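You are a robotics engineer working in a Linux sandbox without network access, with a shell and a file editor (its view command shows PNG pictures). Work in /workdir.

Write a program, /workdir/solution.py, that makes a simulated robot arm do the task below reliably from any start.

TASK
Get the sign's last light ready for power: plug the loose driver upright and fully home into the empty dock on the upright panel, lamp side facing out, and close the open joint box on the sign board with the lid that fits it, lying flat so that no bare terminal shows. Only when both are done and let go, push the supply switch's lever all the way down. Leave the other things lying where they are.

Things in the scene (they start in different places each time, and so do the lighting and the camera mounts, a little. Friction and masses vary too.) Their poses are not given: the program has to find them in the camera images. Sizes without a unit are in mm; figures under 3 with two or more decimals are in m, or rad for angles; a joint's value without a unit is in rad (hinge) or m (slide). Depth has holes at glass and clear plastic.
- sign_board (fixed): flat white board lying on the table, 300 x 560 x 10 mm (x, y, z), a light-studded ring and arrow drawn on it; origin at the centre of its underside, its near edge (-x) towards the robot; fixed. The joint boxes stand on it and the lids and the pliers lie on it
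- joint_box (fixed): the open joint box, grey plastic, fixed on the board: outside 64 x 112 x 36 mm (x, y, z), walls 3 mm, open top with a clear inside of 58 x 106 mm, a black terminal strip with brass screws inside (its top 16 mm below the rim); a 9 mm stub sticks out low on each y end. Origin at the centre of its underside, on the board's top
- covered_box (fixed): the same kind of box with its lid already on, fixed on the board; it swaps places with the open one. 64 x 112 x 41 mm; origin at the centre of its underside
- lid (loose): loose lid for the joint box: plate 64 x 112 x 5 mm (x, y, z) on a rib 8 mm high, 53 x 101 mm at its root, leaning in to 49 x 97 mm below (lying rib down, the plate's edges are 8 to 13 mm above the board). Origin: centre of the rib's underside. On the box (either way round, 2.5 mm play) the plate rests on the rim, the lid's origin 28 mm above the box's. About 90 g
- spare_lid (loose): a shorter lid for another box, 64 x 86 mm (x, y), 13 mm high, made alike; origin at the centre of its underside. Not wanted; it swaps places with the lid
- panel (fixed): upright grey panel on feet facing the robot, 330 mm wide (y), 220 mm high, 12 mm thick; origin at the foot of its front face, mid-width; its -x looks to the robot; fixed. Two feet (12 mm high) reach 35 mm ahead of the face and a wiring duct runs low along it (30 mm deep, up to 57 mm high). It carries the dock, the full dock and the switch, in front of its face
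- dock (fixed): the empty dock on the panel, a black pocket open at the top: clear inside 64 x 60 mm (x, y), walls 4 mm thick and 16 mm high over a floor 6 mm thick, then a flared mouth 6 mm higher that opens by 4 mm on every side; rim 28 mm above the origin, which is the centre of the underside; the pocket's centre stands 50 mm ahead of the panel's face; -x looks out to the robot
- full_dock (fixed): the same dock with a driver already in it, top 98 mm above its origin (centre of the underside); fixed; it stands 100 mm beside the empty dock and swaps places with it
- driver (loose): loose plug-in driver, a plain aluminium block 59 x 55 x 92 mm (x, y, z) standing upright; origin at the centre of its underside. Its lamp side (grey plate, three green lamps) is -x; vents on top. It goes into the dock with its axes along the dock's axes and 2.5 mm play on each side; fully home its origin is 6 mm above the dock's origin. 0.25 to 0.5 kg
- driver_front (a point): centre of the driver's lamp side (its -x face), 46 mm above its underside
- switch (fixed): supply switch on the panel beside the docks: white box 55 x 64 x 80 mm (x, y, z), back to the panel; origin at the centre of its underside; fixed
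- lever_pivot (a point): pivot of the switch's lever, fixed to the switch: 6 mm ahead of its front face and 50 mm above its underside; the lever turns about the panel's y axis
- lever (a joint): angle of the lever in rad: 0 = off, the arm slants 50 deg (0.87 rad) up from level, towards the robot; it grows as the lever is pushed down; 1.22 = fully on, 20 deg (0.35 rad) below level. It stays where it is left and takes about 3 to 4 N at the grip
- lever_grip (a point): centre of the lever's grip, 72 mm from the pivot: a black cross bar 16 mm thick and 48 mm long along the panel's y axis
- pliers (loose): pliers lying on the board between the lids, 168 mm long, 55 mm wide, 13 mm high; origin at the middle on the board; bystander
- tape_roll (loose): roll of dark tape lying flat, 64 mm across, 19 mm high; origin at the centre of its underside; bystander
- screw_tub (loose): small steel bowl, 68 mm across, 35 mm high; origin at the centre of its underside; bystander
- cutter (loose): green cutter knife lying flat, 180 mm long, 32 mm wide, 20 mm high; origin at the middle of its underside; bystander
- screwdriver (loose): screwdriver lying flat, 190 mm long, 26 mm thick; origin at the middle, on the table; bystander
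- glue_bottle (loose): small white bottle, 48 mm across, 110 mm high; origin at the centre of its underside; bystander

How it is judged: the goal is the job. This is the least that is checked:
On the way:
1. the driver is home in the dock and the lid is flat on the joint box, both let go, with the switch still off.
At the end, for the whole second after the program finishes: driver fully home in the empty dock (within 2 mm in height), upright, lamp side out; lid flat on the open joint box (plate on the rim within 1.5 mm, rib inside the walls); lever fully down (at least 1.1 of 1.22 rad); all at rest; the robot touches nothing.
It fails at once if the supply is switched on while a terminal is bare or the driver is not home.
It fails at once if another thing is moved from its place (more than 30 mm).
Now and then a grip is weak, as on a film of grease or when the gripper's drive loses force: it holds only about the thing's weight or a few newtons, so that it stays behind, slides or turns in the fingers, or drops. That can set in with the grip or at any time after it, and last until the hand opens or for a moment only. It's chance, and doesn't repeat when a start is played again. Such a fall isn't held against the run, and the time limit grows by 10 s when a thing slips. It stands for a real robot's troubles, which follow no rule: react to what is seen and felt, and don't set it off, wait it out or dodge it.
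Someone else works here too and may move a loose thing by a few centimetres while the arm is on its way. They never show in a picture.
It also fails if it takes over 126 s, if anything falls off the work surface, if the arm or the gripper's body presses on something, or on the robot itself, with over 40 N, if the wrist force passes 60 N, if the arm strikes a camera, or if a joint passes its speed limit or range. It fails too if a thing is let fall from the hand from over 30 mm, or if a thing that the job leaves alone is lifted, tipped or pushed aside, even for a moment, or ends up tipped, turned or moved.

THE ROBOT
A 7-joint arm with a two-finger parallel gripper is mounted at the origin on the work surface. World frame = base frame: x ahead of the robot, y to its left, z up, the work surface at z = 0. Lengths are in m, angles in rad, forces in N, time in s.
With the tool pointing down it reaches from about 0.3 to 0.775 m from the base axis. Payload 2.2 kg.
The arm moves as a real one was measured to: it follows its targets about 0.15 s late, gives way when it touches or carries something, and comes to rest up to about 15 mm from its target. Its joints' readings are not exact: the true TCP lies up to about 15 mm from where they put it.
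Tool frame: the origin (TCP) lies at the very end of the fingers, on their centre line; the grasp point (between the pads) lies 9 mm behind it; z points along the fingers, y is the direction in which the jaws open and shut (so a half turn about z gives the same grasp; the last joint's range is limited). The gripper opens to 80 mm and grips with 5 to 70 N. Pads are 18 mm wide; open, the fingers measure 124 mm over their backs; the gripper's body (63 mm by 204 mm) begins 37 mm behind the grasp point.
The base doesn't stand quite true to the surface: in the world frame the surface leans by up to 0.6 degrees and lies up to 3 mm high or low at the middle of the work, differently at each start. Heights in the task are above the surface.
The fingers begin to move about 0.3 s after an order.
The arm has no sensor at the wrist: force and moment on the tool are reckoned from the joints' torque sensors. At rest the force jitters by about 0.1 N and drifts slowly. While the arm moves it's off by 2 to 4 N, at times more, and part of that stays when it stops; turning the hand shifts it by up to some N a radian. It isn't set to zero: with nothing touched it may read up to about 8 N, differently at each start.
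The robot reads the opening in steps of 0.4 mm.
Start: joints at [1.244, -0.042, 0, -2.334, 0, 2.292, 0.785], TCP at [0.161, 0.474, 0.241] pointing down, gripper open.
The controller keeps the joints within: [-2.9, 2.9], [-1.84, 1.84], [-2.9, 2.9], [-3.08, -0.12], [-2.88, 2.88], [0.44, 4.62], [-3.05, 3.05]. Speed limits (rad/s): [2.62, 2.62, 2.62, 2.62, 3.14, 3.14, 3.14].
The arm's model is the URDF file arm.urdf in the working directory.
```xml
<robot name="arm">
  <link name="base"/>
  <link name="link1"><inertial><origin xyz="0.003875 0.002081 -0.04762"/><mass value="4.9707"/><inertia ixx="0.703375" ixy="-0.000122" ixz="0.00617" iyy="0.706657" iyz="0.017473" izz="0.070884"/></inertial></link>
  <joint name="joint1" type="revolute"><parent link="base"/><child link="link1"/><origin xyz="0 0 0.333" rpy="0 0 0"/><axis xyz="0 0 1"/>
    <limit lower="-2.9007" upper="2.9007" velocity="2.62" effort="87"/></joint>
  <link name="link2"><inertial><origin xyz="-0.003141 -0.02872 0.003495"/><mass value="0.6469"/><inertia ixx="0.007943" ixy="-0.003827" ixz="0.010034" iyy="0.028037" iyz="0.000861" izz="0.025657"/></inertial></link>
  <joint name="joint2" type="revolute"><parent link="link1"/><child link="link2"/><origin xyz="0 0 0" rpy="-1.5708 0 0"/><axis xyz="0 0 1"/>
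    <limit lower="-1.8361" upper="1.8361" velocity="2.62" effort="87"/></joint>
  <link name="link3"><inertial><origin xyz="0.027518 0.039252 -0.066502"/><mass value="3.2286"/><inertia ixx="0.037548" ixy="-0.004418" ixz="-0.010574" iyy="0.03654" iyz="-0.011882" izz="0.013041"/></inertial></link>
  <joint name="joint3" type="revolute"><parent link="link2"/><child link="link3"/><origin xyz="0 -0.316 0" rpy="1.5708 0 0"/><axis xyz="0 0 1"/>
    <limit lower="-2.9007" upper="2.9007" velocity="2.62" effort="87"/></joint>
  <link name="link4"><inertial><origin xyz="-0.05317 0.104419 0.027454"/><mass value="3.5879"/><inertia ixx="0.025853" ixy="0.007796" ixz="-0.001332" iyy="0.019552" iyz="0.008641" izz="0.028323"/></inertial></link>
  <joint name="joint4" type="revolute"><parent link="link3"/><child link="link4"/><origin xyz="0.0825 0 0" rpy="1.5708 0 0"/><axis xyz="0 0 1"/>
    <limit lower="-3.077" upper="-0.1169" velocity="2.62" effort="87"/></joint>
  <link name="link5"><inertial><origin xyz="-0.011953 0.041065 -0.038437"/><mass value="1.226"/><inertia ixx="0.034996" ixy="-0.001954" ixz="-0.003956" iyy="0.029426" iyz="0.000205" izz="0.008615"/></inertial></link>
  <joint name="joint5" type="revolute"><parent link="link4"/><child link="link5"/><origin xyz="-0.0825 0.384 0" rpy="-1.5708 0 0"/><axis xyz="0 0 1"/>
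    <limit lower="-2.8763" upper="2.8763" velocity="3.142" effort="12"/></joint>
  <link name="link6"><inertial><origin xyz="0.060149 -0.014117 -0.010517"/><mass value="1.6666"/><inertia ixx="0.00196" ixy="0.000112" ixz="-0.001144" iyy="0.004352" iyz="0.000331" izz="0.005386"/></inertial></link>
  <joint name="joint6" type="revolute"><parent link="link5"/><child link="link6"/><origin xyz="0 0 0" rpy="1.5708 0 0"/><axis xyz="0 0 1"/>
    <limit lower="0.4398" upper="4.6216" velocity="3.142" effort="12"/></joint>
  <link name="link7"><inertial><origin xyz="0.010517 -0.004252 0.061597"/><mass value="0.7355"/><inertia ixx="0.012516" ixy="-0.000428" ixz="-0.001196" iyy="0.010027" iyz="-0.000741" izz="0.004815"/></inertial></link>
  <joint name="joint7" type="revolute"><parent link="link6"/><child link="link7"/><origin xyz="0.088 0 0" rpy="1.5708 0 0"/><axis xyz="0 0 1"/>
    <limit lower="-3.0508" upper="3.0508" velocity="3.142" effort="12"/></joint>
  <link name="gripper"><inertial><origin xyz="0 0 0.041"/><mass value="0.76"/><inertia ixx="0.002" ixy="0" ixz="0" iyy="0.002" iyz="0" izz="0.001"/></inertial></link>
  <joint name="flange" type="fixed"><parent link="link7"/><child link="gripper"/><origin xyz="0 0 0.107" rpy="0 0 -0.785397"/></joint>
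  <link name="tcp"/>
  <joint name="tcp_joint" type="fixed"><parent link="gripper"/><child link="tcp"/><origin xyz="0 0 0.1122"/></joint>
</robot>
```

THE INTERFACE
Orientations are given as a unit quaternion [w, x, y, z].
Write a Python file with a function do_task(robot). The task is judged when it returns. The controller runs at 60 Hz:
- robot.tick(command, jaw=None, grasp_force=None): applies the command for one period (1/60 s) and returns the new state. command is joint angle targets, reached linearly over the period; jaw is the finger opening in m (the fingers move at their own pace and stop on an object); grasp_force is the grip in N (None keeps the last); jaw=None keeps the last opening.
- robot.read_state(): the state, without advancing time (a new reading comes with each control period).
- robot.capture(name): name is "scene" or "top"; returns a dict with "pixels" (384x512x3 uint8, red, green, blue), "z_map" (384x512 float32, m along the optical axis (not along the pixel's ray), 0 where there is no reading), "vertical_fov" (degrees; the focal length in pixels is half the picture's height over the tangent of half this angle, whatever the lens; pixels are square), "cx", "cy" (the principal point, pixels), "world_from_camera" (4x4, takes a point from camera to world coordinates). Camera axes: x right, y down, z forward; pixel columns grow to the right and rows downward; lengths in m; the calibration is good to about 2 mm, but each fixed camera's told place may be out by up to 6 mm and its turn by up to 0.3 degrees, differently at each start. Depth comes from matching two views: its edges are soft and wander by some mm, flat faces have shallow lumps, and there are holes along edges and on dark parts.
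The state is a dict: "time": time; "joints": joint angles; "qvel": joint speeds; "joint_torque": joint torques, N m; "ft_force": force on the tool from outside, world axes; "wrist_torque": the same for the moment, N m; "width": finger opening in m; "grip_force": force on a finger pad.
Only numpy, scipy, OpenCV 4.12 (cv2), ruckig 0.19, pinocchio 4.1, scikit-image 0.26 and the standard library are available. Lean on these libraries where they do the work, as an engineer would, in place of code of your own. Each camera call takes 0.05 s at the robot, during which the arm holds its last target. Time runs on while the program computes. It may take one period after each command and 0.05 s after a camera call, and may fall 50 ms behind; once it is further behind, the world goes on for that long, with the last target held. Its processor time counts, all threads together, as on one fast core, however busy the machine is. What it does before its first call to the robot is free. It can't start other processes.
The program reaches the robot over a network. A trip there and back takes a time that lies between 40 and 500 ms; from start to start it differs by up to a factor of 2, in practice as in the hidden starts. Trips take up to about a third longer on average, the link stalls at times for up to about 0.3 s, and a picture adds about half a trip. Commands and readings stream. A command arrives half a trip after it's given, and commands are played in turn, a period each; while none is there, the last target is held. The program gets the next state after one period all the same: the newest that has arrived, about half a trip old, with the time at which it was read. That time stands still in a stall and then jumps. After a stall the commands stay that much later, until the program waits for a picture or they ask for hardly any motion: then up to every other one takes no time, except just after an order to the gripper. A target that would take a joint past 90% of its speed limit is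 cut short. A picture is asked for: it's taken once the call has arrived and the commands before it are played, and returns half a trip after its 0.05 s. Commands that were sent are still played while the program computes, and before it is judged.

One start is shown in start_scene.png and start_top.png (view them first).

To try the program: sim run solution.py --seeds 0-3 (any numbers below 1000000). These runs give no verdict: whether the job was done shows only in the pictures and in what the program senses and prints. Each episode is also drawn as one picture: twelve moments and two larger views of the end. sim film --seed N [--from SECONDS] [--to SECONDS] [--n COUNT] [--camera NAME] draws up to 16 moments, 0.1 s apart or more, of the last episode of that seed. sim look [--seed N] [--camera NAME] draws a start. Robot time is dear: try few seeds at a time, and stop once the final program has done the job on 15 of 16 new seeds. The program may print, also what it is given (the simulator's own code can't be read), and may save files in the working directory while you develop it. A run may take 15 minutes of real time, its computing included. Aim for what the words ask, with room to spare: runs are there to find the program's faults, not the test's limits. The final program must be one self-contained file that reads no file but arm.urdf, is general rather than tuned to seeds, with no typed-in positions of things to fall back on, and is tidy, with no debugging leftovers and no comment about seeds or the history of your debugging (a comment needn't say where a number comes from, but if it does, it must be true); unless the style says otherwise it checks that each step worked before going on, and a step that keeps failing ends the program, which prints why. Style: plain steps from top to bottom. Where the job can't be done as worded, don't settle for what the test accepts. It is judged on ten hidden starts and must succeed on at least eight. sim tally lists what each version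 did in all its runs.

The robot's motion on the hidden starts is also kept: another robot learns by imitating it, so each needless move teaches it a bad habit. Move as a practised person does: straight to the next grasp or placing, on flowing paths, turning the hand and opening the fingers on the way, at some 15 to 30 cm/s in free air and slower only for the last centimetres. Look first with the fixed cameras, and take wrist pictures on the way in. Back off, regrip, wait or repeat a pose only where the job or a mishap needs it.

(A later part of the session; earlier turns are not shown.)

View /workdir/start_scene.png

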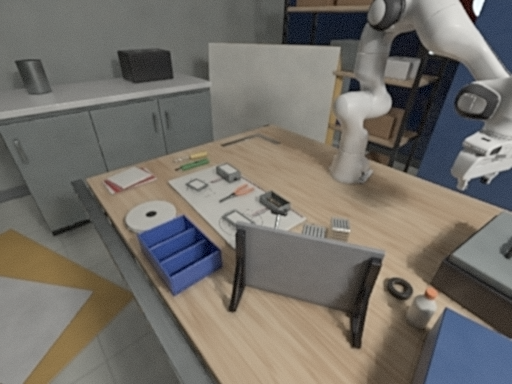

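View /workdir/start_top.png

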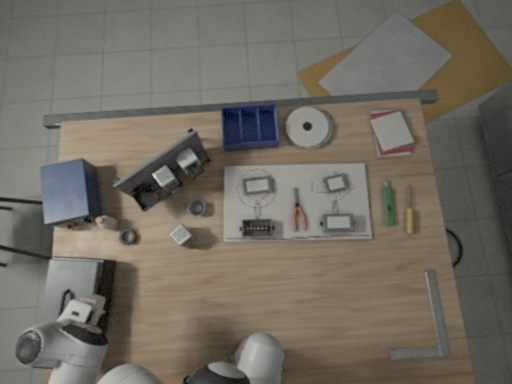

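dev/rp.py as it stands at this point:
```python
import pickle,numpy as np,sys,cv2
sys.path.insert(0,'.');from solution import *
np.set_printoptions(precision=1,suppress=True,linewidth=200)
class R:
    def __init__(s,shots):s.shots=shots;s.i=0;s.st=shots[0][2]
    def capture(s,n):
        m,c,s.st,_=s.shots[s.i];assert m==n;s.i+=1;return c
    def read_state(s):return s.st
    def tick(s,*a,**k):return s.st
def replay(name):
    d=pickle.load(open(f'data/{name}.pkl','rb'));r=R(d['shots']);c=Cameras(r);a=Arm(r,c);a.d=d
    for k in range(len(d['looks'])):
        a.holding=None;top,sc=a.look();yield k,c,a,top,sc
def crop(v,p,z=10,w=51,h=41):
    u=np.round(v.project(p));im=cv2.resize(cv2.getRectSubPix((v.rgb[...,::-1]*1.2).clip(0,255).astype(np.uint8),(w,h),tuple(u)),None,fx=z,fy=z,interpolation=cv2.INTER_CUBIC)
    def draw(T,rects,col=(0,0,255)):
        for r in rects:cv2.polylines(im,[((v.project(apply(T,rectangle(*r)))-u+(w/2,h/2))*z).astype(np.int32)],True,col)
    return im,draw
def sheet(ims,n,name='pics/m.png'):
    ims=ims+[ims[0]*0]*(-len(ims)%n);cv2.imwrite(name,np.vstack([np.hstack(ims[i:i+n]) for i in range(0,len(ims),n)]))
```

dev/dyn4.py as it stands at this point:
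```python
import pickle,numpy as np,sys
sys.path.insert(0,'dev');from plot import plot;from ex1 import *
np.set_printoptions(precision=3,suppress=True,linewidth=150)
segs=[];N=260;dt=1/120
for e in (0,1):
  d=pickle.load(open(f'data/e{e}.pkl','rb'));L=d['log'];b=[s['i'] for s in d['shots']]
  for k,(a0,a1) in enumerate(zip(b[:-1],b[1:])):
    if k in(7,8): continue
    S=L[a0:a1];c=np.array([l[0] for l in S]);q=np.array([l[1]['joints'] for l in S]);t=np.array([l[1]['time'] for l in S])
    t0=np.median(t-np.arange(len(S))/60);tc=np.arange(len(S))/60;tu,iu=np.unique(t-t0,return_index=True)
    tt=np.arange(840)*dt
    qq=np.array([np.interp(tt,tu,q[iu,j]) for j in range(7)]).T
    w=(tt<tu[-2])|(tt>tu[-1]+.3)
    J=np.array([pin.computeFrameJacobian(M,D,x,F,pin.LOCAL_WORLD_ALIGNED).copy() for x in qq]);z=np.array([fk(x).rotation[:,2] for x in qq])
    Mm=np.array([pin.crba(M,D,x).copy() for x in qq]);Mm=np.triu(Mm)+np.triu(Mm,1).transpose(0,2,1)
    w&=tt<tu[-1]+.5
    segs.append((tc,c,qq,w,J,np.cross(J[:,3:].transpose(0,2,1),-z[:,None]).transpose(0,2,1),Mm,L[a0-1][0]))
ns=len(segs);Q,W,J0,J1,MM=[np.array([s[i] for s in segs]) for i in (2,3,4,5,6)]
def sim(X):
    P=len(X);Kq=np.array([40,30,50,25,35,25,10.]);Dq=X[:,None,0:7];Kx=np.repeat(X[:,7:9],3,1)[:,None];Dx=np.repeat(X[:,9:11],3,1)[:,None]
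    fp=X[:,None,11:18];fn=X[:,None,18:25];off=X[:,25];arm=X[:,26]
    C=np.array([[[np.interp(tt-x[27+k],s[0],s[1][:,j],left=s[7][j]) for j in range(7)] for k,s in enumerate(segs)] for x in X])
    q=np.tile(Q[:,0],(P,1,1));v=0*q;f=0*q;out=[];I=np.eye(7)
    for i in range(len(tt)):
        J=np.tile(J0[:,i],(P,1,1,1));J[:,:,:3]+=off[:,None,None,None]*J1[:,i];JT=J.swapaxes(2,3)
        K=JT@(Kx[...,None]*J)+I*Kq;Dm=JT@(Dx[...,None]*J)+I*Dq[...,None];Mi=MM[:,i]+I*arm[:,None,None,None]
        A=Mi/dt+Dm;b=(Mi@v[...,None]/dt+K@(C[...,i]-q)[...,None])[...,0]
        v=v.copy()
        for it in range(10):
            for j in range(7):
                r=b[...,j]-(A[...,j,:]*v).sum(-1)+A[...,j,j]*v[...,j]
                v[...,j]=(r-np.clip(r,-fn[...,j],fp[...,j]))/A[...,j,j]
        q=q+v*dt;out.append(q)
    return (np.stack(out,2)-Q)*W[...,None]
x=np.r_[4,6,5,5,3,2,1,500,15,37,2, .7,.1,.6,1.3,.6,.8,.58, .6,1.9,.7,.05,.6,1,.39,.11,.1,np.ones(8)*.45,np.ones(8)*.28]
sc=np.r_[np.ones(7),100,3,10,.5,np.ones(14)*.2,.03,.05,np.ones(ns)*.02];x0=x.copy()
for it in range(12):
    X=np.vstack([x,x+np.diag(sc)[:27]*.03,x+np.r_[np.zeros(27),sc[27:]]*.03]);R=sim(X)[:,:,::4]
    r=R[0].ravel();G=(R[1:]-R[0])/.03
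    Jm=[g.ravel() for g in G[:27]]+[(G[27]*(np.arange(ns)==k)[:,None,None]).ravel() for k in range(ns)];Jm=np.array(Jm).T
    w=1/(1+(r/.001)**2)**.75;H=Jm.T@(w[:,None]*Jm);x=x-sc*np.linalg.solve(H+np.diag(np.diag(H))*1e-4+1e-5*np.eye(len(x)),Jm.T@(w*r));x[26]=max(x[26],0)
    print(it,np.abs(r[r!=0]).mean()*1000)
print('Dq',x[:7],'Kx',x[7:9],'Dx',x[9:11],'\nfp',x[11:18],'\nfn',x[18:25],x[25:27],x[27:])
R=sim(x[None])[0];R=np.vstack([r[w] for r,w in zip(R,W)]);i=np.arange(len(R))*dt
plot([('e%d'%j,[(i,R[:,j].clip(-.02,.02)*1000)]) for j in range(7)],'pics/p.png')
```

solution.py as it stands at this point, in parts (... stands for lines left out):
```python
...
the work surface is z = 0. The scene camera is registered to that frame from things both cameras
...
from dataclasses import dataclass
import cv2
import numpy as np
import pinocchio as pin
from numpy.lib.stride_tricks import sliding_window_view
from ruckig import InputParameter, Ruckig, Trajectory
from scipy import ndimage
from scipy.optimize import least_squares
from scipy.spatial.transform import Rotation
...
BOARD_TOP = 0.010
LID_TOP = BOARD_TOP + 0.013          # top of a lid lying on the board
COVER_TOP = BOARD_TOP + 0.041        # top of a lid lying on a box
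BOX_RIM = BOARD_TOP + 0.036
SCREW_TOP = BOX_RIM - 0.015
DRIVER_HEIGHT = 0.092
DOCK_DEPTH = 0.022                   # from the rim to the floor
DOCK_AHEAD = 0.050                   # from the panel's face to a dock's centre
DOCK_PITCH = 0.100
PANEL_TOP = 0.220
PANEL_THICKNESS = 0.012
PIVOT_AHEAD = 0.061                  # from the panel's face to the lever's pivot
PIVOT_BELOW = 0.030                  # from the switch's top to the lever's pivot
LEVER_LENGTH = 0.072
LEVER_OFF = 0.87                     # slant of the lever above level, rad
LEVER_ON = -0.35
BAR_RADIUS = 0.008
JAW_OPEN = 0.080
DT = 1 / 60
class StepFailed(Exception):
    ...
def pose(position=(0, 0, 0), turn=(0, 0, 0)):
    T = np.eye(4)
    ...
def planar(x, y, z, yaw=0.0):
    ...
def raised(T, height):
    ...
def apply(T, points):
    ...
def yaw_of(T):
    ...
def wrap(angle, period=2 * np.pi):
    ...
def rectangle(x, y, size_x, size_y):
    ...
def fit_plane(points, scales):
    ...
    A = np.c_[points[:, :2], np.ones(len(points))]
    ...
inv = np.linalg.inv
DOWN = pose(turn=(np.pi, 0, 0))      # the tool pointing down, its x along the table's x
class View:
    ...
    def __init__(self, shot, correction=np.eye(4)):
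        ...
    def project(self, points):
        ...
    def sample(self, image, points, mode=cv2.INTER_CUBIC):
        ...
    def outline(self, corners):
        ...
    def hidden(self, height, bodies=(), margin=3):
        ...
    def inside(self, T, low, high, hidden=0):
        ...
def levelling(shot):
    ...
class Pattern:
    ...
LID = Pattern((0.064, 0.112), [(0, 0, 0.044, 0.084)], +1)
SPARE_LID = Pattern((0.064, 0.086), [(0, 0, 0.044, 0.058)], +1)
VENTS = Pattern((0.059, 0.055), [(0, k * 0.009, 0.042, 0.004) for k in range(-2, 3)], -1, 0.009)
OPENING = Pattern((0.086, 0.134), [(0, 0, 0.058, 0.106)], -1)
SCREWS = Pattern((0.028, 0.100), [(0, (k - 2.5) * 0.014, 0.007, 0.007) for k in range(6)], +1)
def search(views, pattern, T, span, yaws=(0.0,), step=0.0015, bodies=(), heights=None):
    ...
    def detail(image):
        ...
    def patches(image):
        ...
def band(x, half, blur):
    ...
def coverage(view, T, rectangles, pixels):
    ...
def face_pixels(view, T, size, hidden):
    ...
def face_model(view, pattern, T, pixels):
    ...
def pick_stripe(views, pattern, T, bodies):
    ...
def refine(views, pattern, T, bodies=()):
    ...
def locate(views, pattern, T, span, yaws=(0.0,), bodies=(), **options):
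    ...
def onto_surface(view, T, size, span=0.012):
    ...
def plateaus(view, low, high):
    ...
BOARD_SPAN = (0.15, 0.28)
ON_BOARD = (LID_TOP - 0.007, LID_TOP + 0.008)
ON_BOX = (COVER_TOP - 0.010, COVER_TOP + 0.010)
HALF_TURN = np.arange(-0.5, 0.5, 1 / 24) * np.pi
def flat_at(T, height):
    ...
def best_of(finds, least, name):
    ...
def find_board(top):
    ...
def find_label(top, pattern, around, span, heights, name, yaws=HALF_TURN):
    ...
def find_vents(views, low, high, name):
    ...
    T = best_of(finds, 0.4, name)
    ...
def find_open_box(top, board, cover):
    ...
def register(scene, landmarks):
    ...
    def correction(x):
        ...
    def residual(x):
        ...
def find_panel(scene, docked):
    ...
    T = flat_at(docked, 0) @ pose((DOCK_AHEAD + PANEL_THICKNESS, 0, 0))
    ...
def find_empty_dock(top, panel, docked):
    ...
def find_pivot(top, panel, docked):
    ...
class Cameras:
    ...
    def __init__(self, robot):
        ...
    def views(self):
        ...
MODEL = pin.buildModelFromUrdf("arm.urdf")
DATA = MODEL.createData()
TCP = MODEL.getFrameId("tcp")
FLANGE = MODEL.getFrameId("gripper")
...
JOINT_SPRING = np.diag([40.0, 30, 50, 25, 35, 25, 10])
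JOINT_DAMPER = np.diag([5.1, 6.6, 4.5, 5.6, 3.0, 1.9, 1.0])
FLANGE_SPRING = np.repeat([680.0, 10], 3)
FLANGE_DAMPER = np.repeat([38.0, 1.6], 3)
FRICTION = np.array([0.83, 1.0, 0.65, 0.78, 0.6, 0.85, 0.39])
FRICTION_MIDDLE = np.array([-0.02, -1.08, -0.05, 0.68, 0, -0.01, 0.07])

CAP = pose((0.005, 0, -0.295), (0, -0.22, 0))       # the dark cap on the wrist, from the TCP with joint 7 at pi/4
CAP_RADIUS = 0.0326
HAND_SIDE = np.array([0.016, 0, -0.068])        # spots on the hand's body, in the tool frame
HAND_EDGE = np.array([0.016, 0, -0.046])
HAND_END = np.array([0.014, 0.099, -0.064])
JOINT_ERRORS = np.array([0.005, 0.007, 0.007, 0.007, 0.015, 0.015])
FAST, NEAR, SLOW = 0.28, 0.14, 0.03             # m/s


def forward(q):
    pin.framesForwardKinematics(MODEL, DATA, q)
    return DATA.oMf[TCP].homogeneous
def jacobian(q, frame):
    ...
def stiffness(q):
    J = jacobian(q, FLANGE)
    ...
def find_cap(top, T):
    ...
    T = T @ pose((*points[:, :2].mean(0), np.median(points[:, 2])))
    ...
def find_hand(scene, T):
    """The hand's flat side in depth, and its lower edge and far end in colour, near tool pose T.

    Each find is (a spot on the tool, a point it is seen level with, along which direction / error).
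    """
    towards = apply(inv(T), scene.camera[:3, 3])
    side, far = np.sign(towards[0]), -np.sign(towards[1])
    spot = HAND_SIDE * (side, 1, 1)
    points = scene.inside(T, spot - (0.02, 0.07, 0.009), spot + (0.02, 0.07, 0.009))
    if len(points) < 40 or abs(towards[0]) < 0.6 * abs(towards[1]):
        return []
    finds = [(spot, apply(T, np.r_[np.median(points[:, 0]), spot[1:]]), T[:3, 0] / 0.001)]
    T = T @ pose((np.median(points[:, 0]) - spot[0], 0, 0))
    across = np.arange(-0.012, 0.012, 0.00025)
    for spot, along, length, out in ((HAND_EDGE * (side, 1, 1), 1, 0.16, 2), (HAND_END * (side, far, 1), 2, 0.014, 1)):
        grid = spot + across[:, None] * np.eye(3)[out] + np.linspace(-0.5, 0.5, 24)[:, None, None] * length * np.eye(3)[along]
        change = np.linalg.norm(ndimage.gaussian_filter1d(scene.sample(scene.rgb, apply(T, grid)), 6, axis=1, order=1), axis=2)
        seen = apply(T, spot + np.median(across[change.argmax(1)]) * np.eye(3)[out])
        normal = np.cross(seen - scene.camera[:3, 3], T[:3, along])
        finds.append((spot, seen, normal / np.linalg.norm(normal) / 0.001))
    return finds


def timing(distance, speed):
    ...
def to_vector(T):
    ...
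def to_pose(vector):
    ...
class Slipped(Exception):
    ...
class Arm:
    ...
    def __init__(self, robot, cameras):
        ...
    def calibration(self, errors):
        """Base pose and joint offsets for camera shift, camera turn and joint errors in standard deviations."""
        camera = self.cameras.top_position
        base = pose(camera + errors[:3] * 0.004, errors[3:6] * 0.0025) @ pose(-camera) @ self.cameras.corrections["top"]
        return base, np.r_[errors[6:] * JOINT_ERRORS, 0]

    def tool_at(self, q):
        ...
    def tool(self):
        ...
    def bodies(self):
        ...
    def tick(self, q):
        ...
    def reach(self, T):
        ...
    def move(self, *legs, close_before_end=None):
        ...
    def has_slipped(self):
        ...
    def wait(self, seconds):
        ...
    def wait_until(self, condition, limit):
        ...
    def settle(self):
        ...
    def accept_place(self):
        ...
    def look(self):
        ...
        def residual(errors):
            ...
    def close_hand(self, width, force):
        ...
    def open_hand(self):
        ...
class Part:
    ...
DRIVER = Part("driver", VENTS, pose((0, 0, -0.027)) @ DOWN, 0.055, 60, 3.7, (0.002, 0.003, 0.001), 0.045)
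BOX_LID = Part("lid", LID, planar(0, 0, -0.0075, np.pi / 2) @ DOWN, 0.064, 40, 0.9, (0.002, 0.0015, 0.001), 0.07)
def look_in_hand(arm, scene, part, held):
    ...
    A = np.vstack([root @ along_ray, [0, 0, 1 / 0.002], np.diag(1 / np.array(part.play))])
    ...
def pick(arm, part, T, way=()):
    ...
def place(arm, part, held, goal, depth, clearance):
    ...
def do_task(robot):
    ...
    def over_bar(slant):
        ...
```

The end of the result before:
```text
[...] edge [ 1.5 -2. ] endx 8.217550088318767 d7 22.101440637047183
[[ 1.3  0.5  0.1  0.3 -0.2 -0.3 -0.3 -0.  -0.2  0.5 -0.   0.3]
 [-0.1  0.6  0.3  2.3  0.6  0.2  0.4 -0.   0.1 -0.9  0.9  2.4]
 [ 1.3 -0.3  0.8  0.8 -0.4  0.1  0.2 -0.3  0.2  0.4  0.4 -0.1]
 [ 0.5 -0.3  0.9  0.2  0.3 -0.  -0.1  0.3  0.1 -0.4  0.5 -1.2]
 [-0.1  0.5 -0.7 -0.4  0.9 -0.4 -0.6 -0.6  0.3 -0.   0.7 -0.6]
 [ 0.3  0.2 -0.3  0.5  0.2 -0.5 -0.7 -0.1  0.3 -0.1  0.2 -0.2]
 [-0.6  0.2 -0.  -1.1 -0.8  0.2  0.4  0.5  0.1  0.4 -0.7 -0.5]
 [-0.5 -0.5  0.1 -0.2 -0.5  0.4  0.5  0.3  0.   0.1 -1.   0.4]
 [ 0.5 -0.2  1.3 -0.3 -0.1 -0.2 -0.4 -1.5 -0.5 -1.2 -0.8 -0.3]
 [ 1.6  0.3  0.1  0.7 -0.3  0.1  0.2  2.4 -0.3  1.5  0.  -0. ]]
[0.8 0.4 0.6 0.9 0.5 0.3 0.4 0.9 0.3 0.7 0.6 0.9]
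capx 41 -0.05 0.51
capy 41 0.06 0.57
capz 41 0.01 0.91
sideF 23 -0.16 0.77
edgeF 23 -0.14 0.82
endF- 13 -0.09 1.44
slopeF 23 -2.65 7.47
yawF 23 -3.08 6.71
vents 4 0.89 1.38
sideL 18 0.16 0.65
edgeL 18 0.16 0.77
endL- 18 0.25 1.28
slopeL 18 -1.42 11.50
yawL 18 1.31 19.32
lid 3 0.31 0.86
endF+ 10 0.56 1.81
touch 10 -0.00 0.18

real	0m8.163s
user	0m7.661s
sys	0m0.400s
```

```bash
cd /workdir; python - <<'E'
s=open('solution.py').read()
def rep(a,b):
    global s
    assert a in s,a
    s=s.replace(a,b)
rep("CAP = pose((0.005, 0, -0.295)","CAP = pose((-0.005, -0.0005, -0.2945)")
rep("[0.016, 0, -0.068]","[0.0167, 0, -0.068]");rep("[0.016, 0, -0.046]","[0.0175, 0, -0.048]");rep("[0.014, 0.099, -0.064]","[0.018, 0.098, -0.064]")
rep("JOINT_ERRORS = np.array([0.005, 0.007, 0.007, 0.007, 0.015, 0.015])","JOINT_OFFSETS = np.array([-1, 5, 2, 2, 20, -46, 22]) / 1000     # true angle less reading, on average\nJOINT_SPREAD = np.array([3, 5, 3, 4, 5, 7]) / 1000")
rep("np.r_[errors[6:] * JOINT_ERRORS, 0]","JOINT_OFFSETS + np.r_[errors[6:] * JOINT_SPREAD, 0]")
open('solution.py','w').write(s)
E
export OMP_NUM_THREADS=1 OPENBLAS_NUM_THREADS=1; python dev/batch.py r0 r1 r2 r3 r4 t5 t6 t7 t8 t9 | grep -v '^ *\[' ; cp solution.py /tmp/s.py
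sed -i 's/change = np.linalg.norm(ndimage.gaussian_filter1d(scene.sample(scene.rgb, apply(T, grid)), 6, axis=1, order=1), axis=2)/rgb = ndimage.gaussian_filter1d(scene.sample(scene.rgb, apply(T, grid)), 3, axis=0); change = np.linalg.norm(ndimage.gaussian_filter1d(rgb - 0.85 * rgb.mean(2, keepdims=True), 8, axis=1, order=1), axis=2)/' solution.py;  python dev/batch.py r0 r1 r2 r3 r4 t5 t6 t7 t8 t9| grep -v '^ *\['; cp /tmp/s.py solution.py
```

```text
cap [-0.3 -0.5  0. ] [0.6 0.6 0.4] side,ends [ 0.1 -1.4] [0.3 0.6] mean [ -0.9   5.4   1.6   1.8  23.3 -47.6] [2.  2.1 2.2 2.1 3.7 4. ] flex 7.253180175059949e-05 0.00999742711294328
edge [ 0.3 -0.2] endx 3.771866820603486 d7 21.236837379524136
capx 41 -0.05 0.52
capy 41 0.06 0.62
capz 41 0.01 0.92
sideF 23 -0.15 0.79
edgeF 23 -0.13 0.81
endF- 12 -0.08 1.46
slopeF 23 -3.26 7.83
yawF 23 -3.81 6.73
vents 4 0.85 1.20
sideL 18 0.17 0.75
edgeL 18 0.14 0.74
endL- 18 0.18 1.25
slopeL 18 -1.16 10.19
yawL 18 1.52 19.00
lid 3 0.78 0.97
endF+ 11 0.41 1.77
touch 10 -0.01 0.18
cap [-0.5  0.6  0.2] [0.6 0.6 0.4] side,ends [-0.4  0.1] [0.3 0.5] mean [ -1.2   5.9   3.2   3.1  20.1 -47. ] [2.  2.1 2.2 2.1 3.7 4. ] flex 0.00011053161343357147 0.009997563580428944
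edge [-0.6 -0.1] endx 2.0698312335046505 d7 23.830554182862393
capx 41 -0.05 0.50
capy 41 0.07 0.60
capz 41 0.00 0.97
sideF 23 -0.22 0.82
edgeF 23 -0.05 0.72
endF- 12 -0.01 1.30
slopeF 23 -2.33 8.08
yawF 23 -3.09 6.77
vents 4 0.29 0.78
sideL 18 0.26 0.84
edgeL 18 0.05 0.93
endL- 18 0.22 1.32
slopeL 18 -0.32 9.82
yawL 18 1.91 18.70
lid 3 1.04 0.85
endF+ 11 0.71 1.60
touch 10 -0.01 0.16
```

```bash
cd /workdir; cat > dev/fr.py <<'E'
import sys;sys.path.insert(0,'dev');from rp import *
np.set_printoptions(precision=2)
rows=[]
for n in sys.argv[1:]:
    d=pickle.load(open(f'data/{n}.pkl','rb'));L=d['log'];q=np.array([l[1]['joints'] for l in L]);qr=np.array([l[2] for l in L])
    stops=[(s[3]-1,s[2]['joints']) for s in d['shots'][3:-2:2]]
    for i,qm in stops:
        if L[i][4]>1:continue
        tau=stiffness(qm)@(L[i][0]-qm)-jacobian(qm,FLANGE)[2]*L[i][4];sg=np.zeros(7)
        for j in range(7):
            k=i
            while k>0 and abs(qr[k,j]-qr[i,j])<2e-3:k-=1
            sg[j]=np.sign(qr[i,j]-qr[k,j])*(i-k<45)
        rows.append((tau,sg,pin.computeGeneralizedGravity(MODEL,DATA,qm).copy(),qm-qr[i]))
T,S,G,E=[np.array(x) for x in zip(*rows)]
for j in range(7):
    for s in(1,-1,0):
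        m=S[:,j]==s
        if m.any():print(j+1,s,m.sum(),'tau %.2f +- %.2f'%(T[m,j].mean(),T[m,j].std()),'model %.2f'%(FRICTION_MIDDLE[j]+s*FRICTION[j]),'err mrad %.1f +- %.1f'%(E[m,j].mean()*1000,E[m,j].std()*1000),'corr g %.2f'%(np.corrcoef(T[m,j],G[m,j])[0,1] if j in(1,3) and m.sum()>2 else 0))
E
python dev/fr.py r0 r1 r2 r3 r4 t5 t6 t7 t8 t9
python - <<'E'
s=open('/workdir/dev/dyn4.py').read()
a=s.index("for e in (0,1):");b=s.index("    S=L[a0:a1]")
s=s[:a]+'''for e in ('t5','t6','t7','t8','t9','r0','r1','r2','r4'):
  d=pickle.load(open(f'data/{e}.pkl','rb'));L=d['log'];b=[0]+[s[3] for s in d['shots'][3:-2:2]];fin=[s[2] for s in d['shots'][3:-2:2]]
  for k,(a0,a1) in enumerate(zip(b[:-1],b[1:])):
    if k>2 or e[0]=='r' and k>0: continue
'''+s[b:]
s=s.replace("    t0=np.median","    q=np.vstack([q,fin[k]['joints']]);t=np.r_[t,fin[k]['time']];q[0]=q[1]\n    t0=np.median").replace("np.median(t-np.arange(len(S))/60)","np.median(t[:-1]-np.arange(len(S))/60)").replace("840","480").replace("w=(tt<tu[-2])|(tt>tu[-1]+.3)","w=(tt<tu[-2])|(tt>tu[-2]+.9)").replace("w&=tt<tu[-1]+.5","w&=tt<tu[-2]+1.5").replace("L[a0-1][0]","L[max(a0-1,0)][0]")
s=s.replace("np.ones(8)*.45,np.ones(8)*.28","np.ones(ns)*.35").replace("4,6,5,5,3,2,1,500,15,37,2,","5.1,6.6,4.5,5.6,3,1.9,1,680,10,38,1.6,")
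s=s.replace("qq=np.array([np.interp(tt,tu,q[iu,j])","tu[-1]=tu[-2]+.5;qq=np.array([np.interp(tt,tu,q[iu,j])")
open('/workdir/dev/dyn5.py','w').write(s)
E
python dev/dyn5.py | tail -7
```

```text
1 1 11 tau 0.74 +- 0.20 model 0.81 err mrad 0.9 +- 0.8 corr g 0.00
1 -1 26 tau -0.73 +- 0.16 model -0.85 err mrad -0.7 +- 1.2 corr g 0.00
2 1 34 tau -0.70 +- 0.30 model -0.08 err mrad 2.3 +- 3.2 corr g 0.87
2 -1 3 tau -1.95 +- 0.05 model -2.08 err mrad -8.7 +- 0.4 corr g 0.80
3 0 37 tau 0.01 +- 0.24 model -0.05 err mrad 0.0 +- 1.3 corr g 0.00
4 1 32 tau 1.52 +- 0.12 model 1.46 err mrad 2.4 +- 2.4 corr g 0.48
4 -1 5 tau 0.10 +- 0.13 model -0.10 err mrad -5.9 +- 3.5 corr g -0.04
5 1 7 tau 0.77 +- 0.11 model 0.60 err mrad -4.4 +- 3.0 corr g 0.00
5 -1 8 tau -0.62 +- 0.07 model -0.60 err mrad 2.1 +- 2.9 corr g 0.00
5 0 22 tau -0.16 +- 0.50 model 0.00 err mrad -0.0 +- 2.7 corr g 0.00
6 1 20 tau 0.65 +- 0.46 model 0.84 err mrad 2.0 +- 1.5 corr g 0.00
6 -1 17 tau -0.75 +- 0.06 model -0.86 err mrad -3.0 +- 2.4 corr g 0.00
7 1 20 tau 0.44 +- 0.03 model 0.46 err mrad 2.4 +- 3.2 corr g 0.00
7 -1 17 tau -0.27 +- 0.06 model -0.32 err mrad -1.9 +- 4.3 corr g 0.00
8 1.129618045818762
9 1.1262529103792611
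10 1.1238383420621119
11 1.121850334385789
Dq [6.022 7.04  4.306 5.275 3.776 2.206 0.96 ] Kx [643.746  13.675] Dx [29.993  1.947] 
fp [ 0.612 -0.077  0.394  1.345  0.929  0.797  0.548] 
fn [0.925 2.039 1.042 0.239 0.619 0.99  0.397] [0.109 0.043] [0.397 0.404 0.396 0.435 0.443 0.455 0.547 0.427 0.456 0.281 0.292 0.298 0.312 0.317 0.322 0.463 0.312 0.448 0.295]
```

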